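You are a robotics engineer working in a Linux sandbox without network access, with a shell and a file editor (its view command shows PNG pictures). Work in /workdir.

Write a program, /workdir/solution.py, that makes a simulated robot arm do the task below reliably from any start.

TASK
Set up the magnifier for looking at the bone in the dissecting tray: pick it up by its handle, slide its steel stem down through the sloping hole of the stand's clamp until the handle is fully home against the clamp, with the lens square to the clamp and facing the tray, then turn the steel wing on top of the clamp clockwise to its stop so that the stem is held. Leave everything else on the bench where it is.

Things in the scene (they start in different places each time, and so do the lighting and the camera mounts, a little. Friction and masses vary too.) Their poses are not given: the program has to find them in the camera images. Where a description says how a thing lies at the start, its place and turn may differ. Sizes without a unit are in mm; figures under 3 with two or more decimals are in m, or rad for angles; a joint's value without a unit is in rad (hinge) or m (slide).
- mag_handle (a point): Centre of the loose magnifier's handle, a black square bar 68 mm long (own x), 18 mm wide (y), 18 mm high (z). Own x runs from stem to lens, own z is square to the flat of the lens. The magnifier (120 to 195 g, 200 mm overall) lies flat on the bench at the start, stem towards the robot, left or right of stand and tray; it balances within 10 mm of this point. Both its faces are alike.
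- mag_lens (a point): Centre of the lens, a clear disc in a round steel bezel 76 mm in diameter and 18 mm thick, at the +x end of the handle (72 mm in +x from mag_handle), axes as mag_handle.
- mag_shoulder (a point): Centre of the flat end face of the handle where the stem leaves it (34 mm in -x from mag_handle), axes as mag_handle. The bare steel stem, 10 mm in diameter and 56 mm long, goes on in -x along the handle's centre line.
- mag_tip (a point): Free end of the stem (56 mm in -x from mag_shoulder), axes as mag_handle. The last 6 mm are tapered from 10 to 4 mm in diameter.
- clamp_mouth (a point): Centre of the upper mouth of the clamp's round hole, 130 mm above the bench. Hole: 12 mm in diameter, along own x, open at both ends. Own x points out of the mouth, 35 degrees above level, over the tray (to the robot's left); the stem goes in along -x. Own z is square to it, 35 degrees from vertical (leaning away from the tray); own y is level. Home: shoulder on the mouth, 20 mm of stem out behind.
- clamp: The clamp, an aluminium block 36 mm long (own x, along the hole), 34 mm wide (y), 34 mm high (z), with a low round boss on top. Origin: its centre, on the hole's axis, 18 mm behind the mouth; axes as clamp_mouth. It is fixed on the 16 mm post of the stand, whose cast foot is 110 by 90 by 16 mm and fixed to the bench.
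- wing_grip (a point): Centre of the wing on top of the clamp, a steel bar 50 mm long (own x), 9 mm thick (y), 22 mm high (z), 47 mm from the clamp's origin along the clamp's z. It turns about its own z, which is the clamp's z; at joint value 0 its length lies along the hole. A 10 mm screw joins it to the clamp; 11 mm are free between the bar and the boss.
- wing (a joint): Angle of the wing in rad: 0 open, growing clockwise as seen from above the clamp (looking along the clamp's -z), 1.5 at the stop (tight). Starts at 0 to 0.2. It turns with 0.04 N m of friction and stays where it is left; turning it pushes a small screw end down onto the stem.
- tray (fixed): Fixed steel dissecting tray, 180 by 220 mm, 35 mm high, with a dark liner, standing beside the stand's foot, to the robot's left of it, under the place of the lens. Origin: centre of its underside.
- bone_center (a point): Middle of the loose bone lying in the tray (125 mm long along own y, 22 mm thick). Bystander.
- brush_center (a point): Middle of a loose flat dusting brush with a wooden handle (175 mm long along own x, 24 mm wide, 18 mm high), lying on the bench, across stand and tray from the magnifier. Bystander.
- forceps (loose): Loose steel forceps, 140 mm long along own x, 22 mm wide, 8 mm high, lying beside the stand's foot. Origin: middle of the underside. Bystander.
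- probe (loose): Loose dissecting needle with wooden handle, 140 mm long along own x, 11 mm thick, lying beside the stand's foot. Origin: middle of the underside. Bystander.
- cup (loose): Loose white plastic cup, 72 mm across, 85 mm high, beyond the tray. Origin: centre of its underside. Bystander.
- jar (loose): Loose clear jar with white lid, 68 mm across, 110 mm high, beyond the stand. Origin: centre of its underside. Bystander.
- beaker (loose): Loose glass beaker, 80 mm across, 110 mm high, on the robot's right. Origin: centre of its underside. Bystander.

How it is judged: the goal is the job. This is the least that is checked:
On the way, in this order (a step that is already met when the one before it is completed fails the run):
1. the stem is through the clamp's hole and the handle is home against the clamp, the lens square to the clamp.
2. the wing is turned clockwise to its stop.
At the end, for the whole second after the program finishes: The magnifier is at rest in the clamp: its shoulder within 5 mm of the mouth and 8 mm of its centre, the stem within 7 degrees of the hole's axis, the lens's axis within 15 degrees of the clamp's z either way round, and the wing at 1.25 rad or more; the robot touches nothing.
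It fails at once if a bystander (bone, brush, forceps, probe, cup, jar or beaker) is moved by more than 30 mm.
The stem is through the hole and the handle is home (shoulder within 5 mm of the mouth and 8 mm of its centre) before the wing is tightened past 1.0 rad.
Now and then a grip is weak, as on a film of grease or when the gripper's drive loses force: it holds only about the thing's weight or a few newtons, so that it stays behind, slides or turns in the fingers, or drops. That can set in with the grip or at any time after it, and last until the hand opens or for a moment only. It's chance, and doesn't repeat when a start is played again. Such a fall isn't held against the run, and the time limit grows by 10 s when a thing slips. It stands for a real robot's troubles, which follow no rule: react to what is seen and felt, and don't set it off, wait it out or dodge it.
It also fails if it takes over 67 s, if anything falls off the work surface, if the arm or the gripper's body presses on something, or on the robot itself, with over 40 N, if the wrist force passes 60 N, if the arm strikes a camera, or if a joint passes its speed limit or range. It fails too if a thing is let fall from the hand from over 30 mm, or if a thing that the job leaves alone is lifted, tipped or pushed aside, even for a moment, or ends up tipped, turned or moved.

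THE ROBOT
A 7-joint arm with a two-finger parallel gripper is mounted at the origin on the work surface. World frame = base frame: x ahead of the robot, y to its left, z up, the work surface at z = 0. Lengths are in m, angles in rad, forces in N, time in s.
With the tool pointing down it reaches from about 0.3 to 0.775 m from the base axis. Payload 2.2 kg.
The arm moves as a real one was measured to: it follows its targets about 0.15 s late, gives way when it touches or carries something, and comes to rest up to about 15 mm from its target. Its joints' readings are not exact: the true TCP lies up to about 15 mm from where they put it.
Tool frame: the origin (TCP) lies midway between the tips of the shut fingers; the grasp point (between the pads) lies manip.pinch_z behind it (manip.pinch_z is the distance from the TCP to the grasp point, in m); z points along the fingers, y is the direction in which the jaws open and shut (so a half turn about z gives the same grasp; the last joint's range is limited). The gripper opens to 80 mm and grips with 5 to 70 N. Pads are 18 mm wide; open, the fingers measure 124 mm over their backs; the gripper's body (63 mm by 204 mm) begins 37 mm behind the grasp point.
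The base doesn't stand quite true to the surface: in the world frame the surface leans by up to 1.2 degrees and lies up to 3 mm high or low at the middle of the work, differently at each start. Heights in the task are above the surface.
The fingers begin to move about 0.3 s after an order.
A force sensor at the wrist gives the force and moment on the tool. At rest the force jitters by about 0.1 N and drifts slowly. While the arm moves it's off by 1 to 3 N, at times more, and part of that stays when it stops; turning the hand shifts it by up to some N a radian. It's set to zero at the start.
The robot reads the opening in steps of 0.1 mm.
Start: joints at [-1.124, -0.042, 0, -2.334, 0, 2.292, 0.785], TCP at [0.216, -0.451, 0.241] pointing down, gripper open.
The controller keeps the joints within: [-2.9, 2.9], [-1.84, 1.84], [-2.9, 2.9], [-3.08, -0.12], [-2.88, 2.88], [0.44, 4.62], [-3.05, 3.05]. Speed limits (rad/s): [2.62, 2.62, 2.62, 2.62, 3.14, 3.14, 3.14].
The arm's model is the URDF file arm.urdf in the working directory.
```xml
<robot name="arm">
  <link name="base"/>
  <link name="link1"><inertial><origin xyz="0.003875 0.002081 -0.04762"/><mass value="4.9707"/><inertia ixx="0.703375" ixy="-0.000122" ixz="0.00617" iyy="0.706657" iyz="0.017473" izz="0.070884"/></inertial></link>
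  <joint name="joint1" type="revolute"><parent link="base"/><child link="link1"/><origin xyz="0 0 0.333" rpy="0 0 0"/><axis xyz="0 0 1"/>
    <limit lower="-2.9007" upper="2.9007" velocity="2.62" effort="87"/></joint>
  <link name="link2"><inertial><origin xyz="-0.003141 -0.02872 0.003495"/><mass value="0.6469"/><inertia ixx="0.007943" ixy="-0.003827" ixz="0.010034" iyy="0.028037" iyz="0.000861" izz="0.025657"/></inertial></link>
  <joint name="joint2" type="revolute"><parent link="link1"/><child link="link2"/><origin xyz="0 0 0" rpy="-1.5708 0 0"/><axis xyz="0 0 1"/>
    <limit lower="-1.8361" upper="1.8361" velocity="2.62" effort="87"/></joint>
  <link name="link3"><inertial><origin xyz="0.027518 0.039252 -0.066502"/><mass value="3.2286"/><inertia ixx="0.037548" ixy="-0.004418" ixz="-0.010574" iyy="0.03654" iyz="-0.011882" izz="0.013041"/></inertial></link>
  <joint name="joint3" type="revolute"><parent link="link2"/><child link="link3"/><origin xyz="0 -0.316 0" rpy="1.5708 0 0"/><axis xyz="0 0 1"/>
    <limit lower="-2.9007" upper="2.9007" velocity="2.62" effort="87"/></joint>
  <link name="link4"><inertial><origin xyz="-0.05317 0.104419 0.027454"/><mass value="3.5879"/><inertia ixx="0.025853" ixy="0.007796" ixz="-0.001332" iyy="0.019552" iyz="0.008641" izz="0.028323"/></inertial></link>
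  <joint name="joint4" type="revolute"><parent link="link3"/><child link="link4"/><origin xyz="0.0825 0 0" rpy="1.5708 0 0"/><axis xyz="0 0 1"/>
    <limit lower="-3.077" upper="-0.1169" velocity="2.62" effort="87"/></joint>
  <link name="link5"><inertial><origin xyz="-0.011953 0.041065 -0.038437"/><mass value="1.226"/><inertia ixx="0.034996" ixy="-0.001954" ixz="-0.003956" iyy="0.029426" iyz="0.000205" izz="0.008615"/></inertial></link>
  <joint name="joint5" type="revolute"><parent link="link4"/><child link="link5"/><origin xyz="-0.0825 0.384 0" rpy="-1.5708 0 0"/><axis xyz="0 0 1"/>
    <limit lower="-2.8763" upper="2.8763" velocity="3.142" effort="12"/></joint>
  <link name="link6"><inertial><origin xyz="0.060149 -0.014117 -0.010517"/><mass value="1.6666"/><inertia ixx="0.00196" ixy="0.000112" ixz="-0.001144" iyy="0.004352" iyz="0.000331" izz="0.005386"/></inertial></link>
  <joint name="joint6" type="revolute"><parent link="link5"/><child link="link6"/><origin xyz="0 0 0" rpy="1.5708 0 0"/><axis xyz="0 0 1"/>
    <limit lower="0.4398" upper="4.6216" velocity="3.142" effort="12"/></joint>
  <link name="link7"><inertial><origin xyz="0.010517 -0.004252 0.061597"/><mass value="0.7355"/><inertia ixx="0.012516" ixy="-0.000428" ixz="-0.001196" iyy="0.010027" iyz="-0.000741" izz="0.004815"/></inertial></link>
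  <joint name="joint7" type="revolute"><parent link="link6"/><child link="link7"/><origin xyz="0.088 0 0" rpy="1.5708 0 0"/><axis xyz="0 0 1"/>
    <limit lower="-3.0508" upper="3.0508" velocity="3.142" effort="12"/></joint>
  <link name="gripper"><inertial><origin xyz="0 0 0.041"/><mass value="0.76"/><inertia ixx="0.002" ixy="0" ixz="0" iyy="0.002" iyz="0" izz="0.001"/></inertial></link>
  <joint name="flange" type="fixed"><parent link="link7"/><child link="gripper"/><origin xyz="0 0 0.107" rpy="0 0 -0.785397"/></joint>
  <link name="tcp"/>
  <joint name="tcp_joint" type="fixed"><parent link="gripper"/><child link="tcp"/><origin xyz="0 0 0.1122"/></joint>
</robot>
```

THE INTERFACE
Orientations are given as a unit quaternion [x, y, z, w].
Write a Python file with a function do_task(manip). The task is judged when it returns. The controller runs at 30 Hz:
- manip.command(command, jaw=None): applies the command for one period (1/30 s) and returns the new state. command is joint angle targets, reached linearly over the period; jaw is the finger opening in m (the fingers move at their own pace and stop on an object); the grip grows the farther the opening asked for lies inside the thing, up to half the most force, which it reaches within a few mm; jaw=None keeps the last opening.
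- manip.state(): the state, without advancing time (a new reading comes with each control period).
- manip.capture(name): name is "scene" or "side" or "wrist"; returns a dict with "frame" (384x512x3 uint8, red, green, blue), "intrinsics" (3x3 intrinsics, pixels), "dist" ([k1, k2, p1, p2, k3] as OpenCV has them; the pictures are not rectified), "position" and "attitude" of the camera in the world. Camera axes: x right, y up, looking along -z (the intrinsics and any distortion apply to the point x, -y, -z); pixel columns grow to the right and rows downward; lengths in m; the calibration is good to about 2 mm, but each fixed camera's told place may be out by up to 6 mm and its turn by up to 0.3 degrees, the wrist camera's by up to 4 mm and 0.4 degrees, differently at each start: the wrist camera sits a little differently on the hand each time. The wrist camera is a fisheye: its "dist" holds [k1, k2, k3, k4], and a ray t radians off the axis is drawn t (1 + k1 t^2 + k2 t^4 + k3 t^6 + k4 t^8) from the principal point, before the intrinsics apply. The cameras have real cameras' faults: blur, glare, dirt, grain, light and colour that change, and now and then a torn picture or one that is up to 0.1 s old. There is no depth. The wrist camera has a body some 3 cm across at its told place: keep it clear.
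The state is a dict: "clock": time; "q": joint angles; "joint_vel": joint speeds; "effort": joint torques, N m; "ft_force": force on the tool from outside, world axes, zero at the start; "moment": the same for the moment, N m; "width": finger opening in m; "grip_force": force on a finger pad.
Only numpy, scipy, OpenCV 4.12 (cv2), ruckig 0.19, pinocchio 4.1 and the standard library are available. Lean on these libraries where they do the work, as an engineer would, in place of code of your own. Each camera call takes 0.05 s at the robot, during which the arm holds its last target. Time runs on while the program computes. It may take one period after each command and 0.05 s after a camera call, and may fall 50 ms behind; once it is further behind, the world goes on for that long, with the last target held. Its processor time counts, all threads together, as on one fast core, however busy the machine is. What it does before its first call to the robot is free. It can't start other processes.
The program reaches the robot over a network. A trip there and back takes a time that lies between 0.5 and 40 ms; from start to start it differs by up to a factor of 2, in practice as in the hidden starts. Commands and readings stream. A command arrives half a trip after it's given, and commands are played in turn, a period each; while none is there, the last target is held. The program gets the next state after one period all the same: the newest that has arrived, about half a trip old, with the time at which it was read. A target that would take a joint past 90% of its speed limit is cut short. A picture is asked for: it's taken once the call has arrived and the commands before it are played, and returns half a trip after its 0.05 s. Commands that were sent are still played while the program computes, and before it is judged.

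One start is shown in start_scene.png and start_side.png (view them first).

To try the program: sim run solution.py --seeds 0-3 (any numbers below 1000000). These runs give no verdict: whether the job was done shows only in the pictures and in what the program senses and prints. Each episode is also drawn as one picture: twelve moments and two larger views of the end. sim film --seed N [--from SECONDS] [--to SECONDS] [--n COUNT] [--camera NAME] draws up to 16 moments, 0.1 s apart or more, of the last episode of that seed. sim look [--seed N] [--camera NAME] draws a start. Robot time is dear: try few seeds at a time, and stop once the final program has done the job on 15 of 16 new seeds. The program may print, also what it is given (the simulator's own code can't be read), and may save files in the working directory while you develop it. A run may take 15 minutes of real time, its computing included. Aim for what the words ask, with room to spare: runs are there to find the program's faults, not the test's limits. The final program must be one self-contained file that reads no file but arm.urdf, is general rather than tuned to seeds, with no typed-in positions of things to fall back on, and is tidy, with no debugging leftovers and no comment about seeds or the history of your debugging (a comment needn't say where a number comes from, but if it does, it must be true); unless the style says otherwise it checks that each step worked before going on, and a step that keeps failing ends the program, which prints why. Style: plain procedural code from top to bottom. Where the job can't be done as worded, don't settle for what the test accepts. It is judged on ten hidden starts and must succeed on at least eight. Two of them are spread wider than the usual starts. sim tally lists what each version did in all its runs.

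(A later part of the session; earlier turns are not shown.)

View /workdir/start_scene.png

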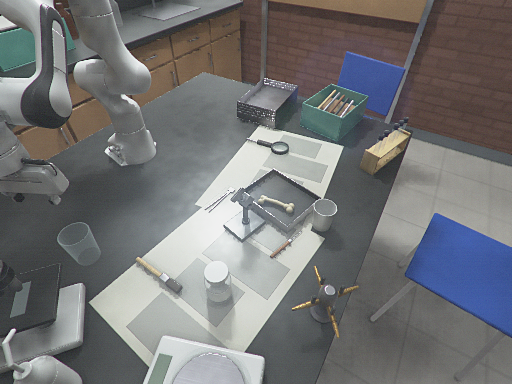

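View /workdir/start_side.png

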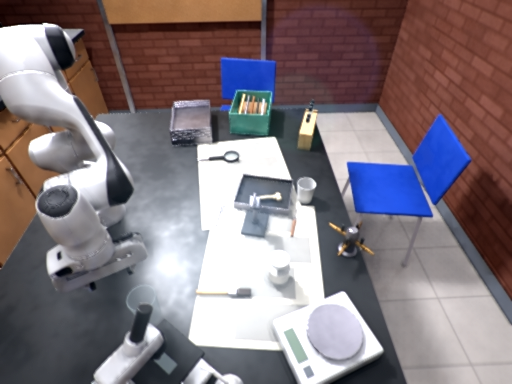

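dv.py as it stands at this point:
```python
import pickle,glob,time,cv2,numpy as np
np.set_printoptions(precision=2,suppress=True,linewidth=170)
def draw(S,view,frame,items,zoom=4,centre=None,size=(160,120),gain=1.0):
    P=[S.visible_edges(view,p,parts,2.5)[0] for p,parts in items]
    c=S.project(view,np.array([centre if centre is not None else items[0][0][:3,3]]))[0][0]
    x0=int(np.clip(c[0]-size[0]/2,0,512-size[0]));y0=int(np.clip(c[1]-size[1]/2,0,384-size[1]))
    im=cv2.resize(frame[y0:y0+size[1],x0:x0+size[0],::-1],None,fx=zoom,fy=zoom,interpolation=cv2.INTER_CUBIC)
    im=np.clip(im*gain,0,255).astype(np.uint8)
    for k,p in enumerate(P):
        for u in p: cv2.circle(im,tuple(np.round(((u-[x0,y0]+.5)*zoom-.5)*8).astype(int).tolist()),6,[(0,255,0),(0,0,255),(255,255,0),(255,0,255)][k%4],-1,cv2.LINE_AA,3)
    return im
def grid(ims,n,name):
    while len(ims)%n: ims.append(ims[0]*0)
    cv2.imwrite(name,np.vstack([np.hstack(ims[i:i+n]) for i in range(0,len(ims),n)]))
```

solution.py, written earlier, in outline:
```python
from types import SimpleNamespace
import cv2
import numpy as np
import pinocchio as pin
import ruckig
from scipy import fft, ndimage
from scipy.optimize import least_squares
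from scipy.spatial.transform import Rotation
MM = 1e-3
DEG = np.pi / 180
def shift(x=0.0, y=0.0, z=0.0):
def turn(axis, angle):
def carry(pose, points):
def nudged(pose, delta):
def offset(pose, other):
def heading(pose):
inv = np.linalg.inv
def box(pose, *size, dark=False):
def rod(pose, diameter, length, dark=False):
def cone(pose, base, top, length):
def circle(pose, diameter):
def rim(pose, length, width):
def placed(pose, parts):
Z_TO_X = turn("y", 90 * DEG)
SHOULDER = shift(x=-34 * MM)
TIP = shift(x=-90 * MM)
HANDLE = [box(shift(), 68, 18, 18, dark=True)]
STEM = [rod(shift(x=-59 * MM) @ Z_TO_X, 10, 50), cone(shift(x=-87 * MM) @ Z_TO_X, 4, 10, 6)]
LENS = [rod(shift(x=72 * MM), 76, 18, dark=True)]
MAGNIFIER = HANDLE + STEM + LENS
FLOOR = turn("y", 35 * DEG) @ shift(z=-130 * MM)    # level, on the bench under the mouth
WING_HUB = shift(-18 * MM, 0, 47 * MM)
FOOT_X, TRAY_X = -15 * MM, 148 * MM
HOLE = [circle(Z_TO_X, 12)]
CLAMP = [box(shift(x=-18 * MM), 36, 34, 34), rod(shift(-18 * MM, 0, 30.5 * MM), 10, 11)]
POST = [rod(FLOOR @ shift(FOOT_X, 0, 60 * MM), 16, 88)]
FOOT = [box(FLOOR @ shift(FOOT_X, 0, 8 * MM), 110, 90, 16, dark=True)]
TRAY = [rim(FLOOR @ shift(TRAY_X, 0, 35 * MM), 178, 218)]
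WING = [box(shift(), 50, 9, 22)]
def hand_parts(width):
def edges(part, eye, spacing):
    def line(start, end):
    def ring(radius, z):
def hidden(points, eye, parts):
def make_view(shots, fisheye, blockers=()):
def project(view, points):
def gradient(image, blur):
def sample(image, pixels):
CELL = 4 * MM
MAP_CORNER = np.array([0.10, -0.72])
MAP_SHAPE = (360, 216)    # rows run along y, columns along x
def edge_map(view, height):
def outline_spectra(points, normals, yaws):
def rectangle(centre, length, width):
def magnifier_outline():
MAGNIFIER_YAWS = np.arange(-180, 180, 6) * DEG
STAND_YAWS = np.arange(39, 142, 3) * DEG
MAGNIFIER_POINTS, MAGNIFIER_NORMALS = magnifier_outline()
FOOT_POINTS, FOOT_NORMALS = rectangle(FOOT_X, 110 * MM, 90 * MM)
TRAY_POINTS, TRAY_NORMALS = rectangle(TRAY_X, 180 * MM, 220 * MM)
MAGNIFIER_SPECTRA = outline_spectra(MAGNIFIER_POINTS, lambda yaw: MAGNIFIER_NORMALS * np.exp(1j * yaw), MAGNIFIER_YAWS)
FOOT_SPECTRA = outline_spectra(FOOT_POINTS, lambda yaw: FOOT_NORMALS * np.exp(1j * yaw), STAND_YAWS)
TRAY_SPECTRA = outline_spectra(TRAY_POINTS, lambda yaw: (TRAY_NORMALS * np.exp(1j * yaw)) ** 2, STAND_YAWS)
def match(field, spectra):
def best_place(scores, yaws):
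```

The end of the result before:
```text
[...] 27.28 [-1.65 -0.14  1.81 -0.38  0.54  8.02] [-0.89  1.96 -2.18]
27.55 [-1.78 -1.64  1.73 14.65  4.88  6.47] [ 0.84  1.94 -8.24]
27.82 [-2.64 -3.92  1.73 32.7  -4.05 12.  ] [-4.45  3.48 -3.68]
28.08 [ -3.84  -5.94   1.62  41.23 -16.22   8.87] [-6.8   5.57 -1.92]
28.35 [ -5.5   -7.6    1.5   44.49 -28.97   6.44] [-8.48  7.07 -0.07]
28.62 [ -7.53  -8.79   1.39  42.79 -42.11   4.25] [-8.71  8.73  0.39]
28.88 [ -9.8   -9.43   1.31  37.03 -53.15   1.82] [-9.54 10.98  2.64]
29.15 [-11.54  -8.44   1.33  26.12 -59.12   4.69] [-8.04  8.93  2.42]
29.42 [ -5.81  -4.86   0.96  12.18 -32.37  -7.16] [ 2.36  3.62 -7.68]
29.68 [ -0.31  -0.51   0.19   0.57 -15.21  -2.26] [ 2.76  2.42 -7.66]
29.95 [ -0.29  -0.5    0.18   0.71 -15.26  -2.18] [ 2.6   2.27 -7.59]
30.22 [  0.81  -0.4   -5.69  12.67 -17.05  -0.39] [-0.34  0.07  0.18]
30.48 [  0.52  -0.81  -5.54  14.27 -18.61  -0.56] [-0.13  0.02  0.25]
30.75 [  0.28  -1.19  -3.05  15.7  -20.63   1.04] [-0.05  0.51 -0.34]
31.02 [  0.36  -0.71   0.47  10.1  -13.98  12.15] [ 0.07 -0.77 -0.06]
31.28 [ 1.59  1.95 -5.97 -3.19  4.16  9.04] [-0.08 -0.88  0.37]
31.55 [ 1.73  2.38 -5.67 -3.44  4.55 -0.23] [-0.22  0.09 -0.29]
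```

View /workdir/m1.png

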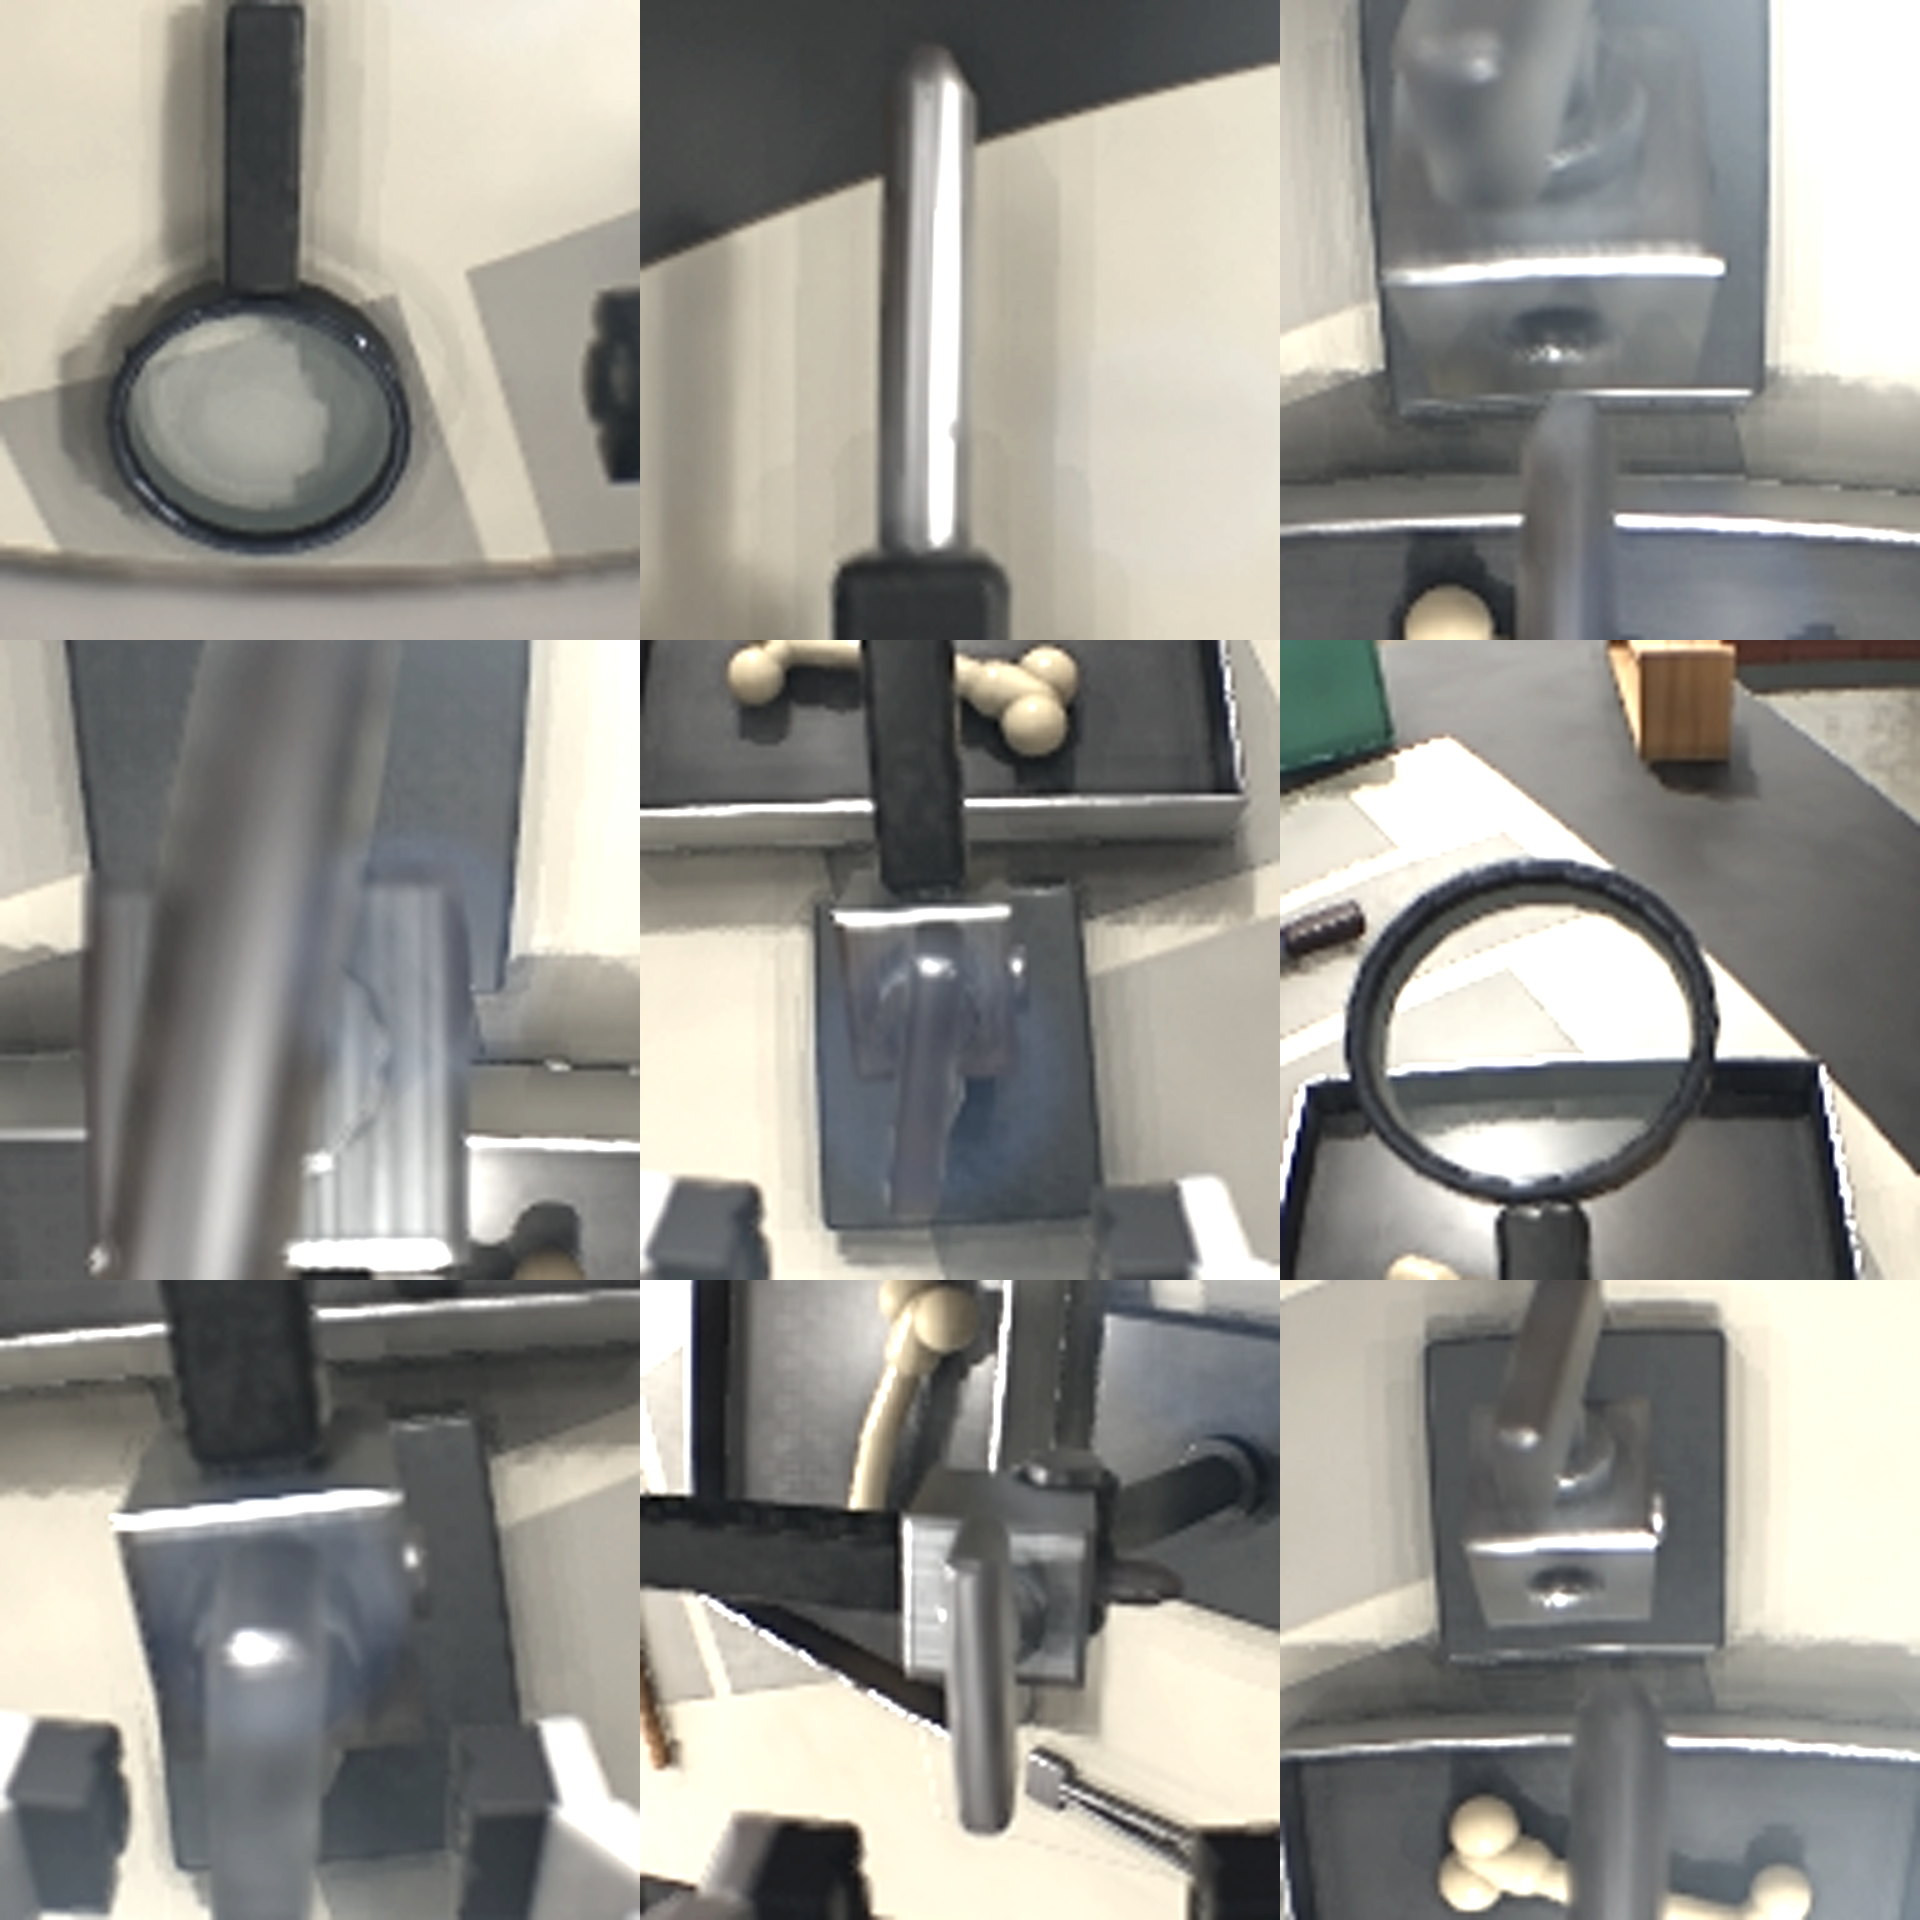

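```bash
cd /workdir; cat > id.py <<'EOF'
from dv import *
import sys,solution as S, pinocchio as pin
from scipy.signal import savgol_filter
L=pickle.load(open(sys.argv[1],'rb'))['cmd']
t=np.array([r[2]['clock'] for r in L]); qc=np.array([r[0] for r in L]); g=lambda k:np.array([r[2][k] for r in L])
q,v,tau,F=g('q'),g('joint_vel'),g('effort'),g('ft_force')
ok=np.ones(len(t),bool)
for k in np.nonzero(np.diff(t)>0.04)[0]: ok[max(0,k-3):k+6]=False
ok&=(t<15.5)|((t>21.5)&(t<26.5)); ok[:6]=False
M,D=S.MODEL,S.DATA
G=np.array([pin.computeGeneralizedGravity(M,D,x).copy() for x in q]); u=tau-G
a=savgol_filter(v,5,2,deriv=1,delta=1/30,axis=0)
Ma=np.array([pin.rnea(M,D,x,y,z).copy() for x,y,z in zip(q,v,a)])-G
for j in range(7):
    m=ok&(np.abs(v[:,j])>0.015)&((t<8)|(t>21)); A=np.c_[np.sign(v[m,j]),v[m,j],a[m,j],np.ones(m.sum())]; b=(u-Ma)[m,j]; x=np.linalg.lstsq(A,b,rcond=None)[0]; print(j,m.sum(),x,np.std(A@x-b))
Js=[S.jacobian(x,S.FLANGE) for x in q]
for dl in [2.5,2.75,3,3.25,3.5]:
  k=np.arange(len(q)); e=np.stack([np.interp(k-dl,k,qc[:,j]) for j in range(7)],1)-q; A=[];b=[]
  for k in np.nonzero(ok)[0]:
    Jl,Ja=Js[k][:3],Js[k][3:]
    A.append(np.c_[np.diag(e[k]),-np.diag(v[k]),Jl.T@Jl@e[k],Ja.T@Ja@e[k],-Jl.T@Jl@v[k],-Ja.T@Ja@v[k],np.eye(7)]); b.append(u[k])
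  A=np.vstack(A);b=np.hstack(b); x=np.linalg.lstsq(A,b,rcond=None)[0]; print(dl,np.round(x,1),np.std(A@x-b))
EOF
python3 id.py d/run_21949_5125.pkl
```

```text
0 163 [ 1.   -2.1   0.29 -0.27] 0.12124721004569099
1 222 [ 1.31 -0.74  0.28 -1.77] 0.39240364938594674
2 181 [ 0.74 -3.96  0.14 -0.24] 0.15059588035849442
3 188 [ 0.91 -0.08  0.08  0.71] 0.29326552867075256
4 189 [0.82 0.7  0.36 0.18] 0.11463943042458512
5 212 [ 1.04 -0.1   0.07 -0.03] 0.14514766653992597
6 173 [ 0.5  -0.08  0.03 -0.  ] 0.02984004088184994
2.5 [ 36.3  28.9  54.9  24.7  37.7  23.9   7.3   5.4   5.5   7.7   5.2   4.3   2.1   0.8 612.5  13.2  41.4   2.1  -0.5  -0.2  -0.2   0.1   0.   -0.   -0.1] 0.17584821515548615
2.75 [ 35.8  27.7  54.   25.5  36.6  23.9   7.9   4.9   5.6   7.3   5.3   3.8   2.    0.8 664.1  14.6  40.4   2.2  -0.5  -0.1  -0.3   0.    0.   -0.   -0.1] 0.12853249675625827
3 [ 35.2  27.1  53.   26.   35.7  24.    8.4   4.4   5.9   6.8   5.3   3.4   1.9   0.8 713.6  15.7  38.6   2.2  -0.5   0.   -0.3  -0.    0.   -0.   -0.1] 0.09179666308236566
3.25 [ 34.5  27.2  52.5  26.2  35.3  24.4   8.8   3.9   6.1   6.4   5.2   3.    1.7   0.8 756.8  16.1  35.5   2.1  -0.5   0.1  -0.3  -0.1   0.   -0.   -0.1] 0.06926422355573839
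3.5 [ 33.5  28.   52.2  26.   35.3  24.9   9.1   3.4   6.4   5.9   5.1   2.7   1.6   0.7 794.5  16.   31.7   2.   -0.6   0.3  -0.3  -0.1   0.   -0.   -0.1] 0.09409962143557331
```

```bash
cd /workdir; cat > armsim.py <<'EOF'
from dv import *
import pinocchio as pin, solution as S
M=S.MODEL; D=M.createData()
class Sim:
    pinch_z=0.0088
    def __init__(s,q,seed=0,delay=3.2):
        r=np.random.default_rng(seed); s.q=np.array(q);s.v=np.zeros(7);s.c=[s.q.copy()]*6;s.t=0;s.delay=delay
        s.F=np.array([.8,1.25,.65,.9,.78,1.05,.49])*(r.uniform(.8,1.2,7) if seed else 1); s.b=np.array([.2,-1.3,0,.7,.2,0,0])*(r.uniform(-1,1.3,7) if seed else 1); s.f=np.zeros(7)
    def state(s): return dict(q=s.q.copy(),joint_vel=s.v.copy(),clock=s.t,ft_force=np.zeros(3),width=.08)
    def command(s,c,jaw=None):
        s.c=s.c[1:]+[np.array(c)]; n=6;dt=1/30/n
        J=pin.computeFrameJacobian(M,D,s.q,S.FLANGE,pin.LOCAL)
        K=np.diag([38,29,51,25,35,25,9.5])+J.T@np.diag([750]*3+[15]*3)@J; Dm=np.diag([4,6,5.5,5,3,2,.9])+J.T@np.diag([37]*3+[2]*3)@J
        H=pin.crba(M,D,s.q);H=np.triu(H)+np.triu(H,1).T+np.diag([.25,.3,.14,.1,.1,.07,.03])
        cor=pin.nonLinearEffects(M,D,s.q,s.v)-pin.computeGeneralizedGravity(M,D,s.q)
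        A=np.linalg.inv(H+dt*Dm); C=np.array(s.c)
        for i in range(n):
            x=5-s.delay-1+(i+1)/n; k=int(x); cd=C[k]+(x-k)*(C[k+1]-C[k])
            v=A@(H@s.v+dt*(K@(cd-s.q)-cor-s.b+s.f))
            for it in range(6):
                for j in range(7):
                    f=np.clip(s.f[j]-v[j]/(A[j,j]*dt),-s.F[j],s.F[j]); v+=A[:,j]*dt*(f-s.f[j]); s.f[j]=f
            s.v=v; s.q=s.q+dt*v
        s.t+=1/30; return s.state()
L=pickle.load(open('d/run_21949_5125.pkl','rb'))['cmd']
if __name__=='__main__':
    sim=Sim(L[0][2]['q'])
    for k,(c,j,s,q) in enumerate(L[:470]):
        r=sim.command(c)
        if k%12==0: print(round(s['clock'],1),S.offset(S.tool_pose(r['q']),S.tool_pose(s['q']))*1e3)
EOF
python3 armsim.py
cat > tune.py <<'EOF'
from armsim import *
from solution import *
from types import SimpleNamespace as NS
Q=[r[3] for r in L]; T=[r[2]['clock'] for r in L]
Q=Q[:175]+[Q[175]]*0; Q=[r[3] for r in L][:520]
caps=[k for k in range(len(Q)-1) if T[k+1]-T[k]>.05]
def run(seed,gain,vg,eps,arma,lead,tl,dl=3.2):
    sim=Sim(Q[0],seed,dl); rec=[Q[0]]*7; trim=np.zeros(7); sl=np.zeros(7); st=sim.state(); E=[]
    for k,qn in enumerate(Q):
        rec=rec[1:]+[qn]
        q=rec[-2]; v=(rec[-1]-rec[-3])*15; a=np.clip((rec[-1]-2*rec[-2]+rec[-3])*900,-6,6)
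        J=jacobian(q,FLANGE); K=JOINT_STIFFNESS+J.T@FLANGE_STIFFNESS@J; Dm=JOINT_DAMPING+J.T@FLANGE_DAMPING@J
        I=pin.rnea(MODEL,DATA,q,v,a)-pin.computeGeneralizedGravity(MODEL,DATA,q)+arma*a*np.array([.25,.3,.14,.1,.1,.07,.03])
        lag=0.8*rec[-6]+0.2*rec[-7]-st['q']
        vm=np.abs(np.diff(rec,axis=0)).max()*30
        trim=np.clip(trim+gain/(1+(vm/vg)**2)/30*K@lag,-3,3)
        if eps: sl=np.tanh((v*tl+lag)/eps)
        else: sl+=(np.sign(v)-sl)*np.minimum(1,np.abs(v)/30/.0005)
        st=sim.command(q+np.linalg.solve(K,Dm@v+I+FRICTION*sl+trim))
        E.append(offset(tool_pose(rec[-5]),tool_pose(st['q']))*1e3)
    E=np.array(E); idx=[c-i for c in caps for i in (0,)]+list(range(490,515,5))
    return np.sqrt((E[idx,:3]**2).sum(1).mean()),np.sqrt((E[idx,3:]**2).sum(1).mean()),np.sqrt((E[:,:3]**2).sum(1).mean())
from multiprocessing import Pool
def ev(p): return p,np.mean([run(s,*p,dl=[3.2,2.9,3.5,3.2][s]) for s in range(4)],0)
P=[(g,vg,eps,1,0,tl) for g in (1,2,3) for vg in (.1,.3) for eps,tl in ((0,0),(.001,.3),(.003,.3),(.003,1),(.006,1))]
for p,r in Pool(4).map(ev,P): print(p,r)
EOF
OMP_NUM_THREADS=1 python3 tune.py
```

```text
0.8 [ 0.    0.   -0.01 -0.    0.01  0.  ]
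1.2 [ 0.48  0.52  0.75  0.67 -1.83  0.63]
1.6 [-0.3   0.32  0.37  1.89  1.91  2.18]
2.0 [-0.06 -0.09  0.63  0.58  5.54  1.64]
2.4 [ 0.43 -0.24  0.92 -3.18  6.97  0.68]
2.8 [ 0.68  0.06  1.16 -6.45  4.71 -1.35]
3.2 [ 0.28  0.03  1.13 -5.99  4.39 -3.04]
3.6 [-1.3  -0.29  1.15 -3.43 -0.47 -2.4 ]
4.0 [-0.43 -0.11  0.94 -4.86  1.22 -1.96]
4.6 [-0.28  0.05  1.6  -5.04  2.35 -2.16]
5.0 [-0.58 -0.2   1.25 -4.06 -1.02 -2.22]
5.4 [-0.33 -0.08  1.25 -4.57 -0.28 -1.82]
6.0 [-0.53 -0.06  1.66 -4.52 -0.07 -1.8 ]
6.4 [-1.14 -0.27  1.51 -4.33 -0.85 -1.55]
6.8 [-0.78 -0.86 -2.61 -2.65 -1.33 -1.02]
7.2 [-2.29 -0.38  3.43 -4.39 -0.73 -1.5 ]
7.6 [-2.43 -0.45  2.96 -4.26 -1.06 -1.46]
8.0 [-2.43 -0.44  2.97 -4.1  -1.01 -1.48]
8.5 [-1.44 -0.21  3.88 -4.99  3.74 -1.56]
8.9 [-1.47 -0.19  3.69 -5.93  5.51 -2.79]
9.5 [-1.31  0.05  3.82 -5.95  5.97 -3.19]
9.9 [-1.96  0.08  4.02 -5.38  8.34 -2.99]
10.3 [-1.2   0.13  3.49 -5.57  7.68 -3.25]
10.7 [-1.27 -0.11  3.   -4.98  5.29 -3.79]
11.1 [-2.45  0.38  3.28 -3.55  4.48 -5.92]
11.5 [-1.66  2.13  2.95 -0.91  4.59 -5.69]
11.9 [ 0.2   2.93  2.67 -0.29  2.97 -5.99]
12.3 [ 1.99  2.12  2.59 -1.35  1.95 -6.56]
12.7 [ 2.51  0.53  2.74 -2.6   2.31 -6.62]
13.1 [ 2.   -0.61  2.99 -3.2   3.73 -4.86]
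13.5 [ 1.48 -0.49  3.08 -3.5   4.3  -0.62]
14.1 [ 1.74 -0.4   2.98 -3.43  4.05 -4.63]
14.5 [ 1.82 -0.28  2.64 -2.25  3.98 -1.31]
14.9 [ 1.75  0.02  2.72 -2.9   3.57 -1.26]
15.6 [ 1.64  0.1   2.67 -2.86  3.59 -1.46]
16.0 [ 1.71 -0.2   2.87 -2.2   3.87 -1.2 ]
16.4 [ 1.56 -0.23  2.81 -2.1   3.32 -0.86]
17.0 [ 1.57 -0.23  2.81 -2.02  3.31 -0.93]
17.4 [ 1.28 -0.11  2.99 -1.89  3.23 -1.27]
17.8 [ 1.26 -0.13  2.97 -1.8   3.15 -1.16]
(1, 0.1, 0, 1, 0, 0) [0.82 2.51 1.31]
(1, 0.1, 0.001, 1, 0, 0.3) [0.82 2.67 1.31]
(1, 0.1, 0.003, 1, 0, 0.3) [0.93 3.51 1.36]
(1, 0.1, 0.003, 1, 0, 1) [0.88 2.93 1.33]
(1, 0.1, 0.006, 1, 0, 1) [0.98 3.72 1.39]
(1, 0.3, 0, 1, 0, 0) [0.65 2.2  1.23]
(1, 0.3, 0.001, 1, 0, 0.3) [0.66 2.25 1.22]
(1, 0.3, 0.003, 1, 0, 0.3) [0.79 2.99 1.28]
(1, 0.3, 0.003, 1, 0, 1) [0.72 2.48 1.24]
(1, 0.3, 0.006, 1, 0, 1) [0.82 2.95 1.3 ]
(2, 0.1, 0, 1, 0, 0) [0.69 2.3  1.23]
(2, 0.1, 0.001, 1, 0, 0.3) [0.7  2.49 1.24]
(2, 0.1, 0.003, 1, 0, 0.3) [0.81 3.43 1.29]
(2, 0.1, 0.003, 1, 0, 1) [0.73 2.78 1.24]
(2, 0.1, 0.006, 1, 0, 1) [0.85 3.8  1.31]
(2, 0.3, 0, 1, 0, 0) [0.52 2.21 1.17]
(2, 0.3, 0.001, 1, 0, 0.3) [0.53 2.16 1.16]
(2, 0.3, 0.003, 1, 0, 0.3) [0.67 2.8  1.2 ]
(2, 0.3, 0.003, 1, 0, 1) [0.59 2.53 1.18]
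(2, 0.3, 0.006, 1, 0, 1) [0.71 3.05 1.23]
(3, 0.1, 0, 1, 0, 0) [0.75 2.29 1.25]
(3, 0.1, 0.001, 1, 0, 0.3) [0.67 2.41 1.24]
(3, 0.1, 0.003, 1, 0, 0.3) [0.8  3.47 1.29]
(3, 0.1, 0.003, 1, 0, 1) [0.72 2.94 1.26]
(3, 0.1, 0.006, 1, 0, 1) [0.84 3.94 1.32]
(3, 0.3, 0, 1, 0, 0) [0.59 2.27 1.23]
(3, 0.3, 0.001, 1, 0, 0.3) [0.53 2.14 1.21]
(3, 0.3, 0.003, 1, 0, 0.3) [0.68 2.77 1.27]
(3, 0.3, 0.003, 1, 0, 1) [0.71 2.64 1.29]
(3, 0.3, 0.006, 1, 0, 1) [0.87 3.14 1.38]
```

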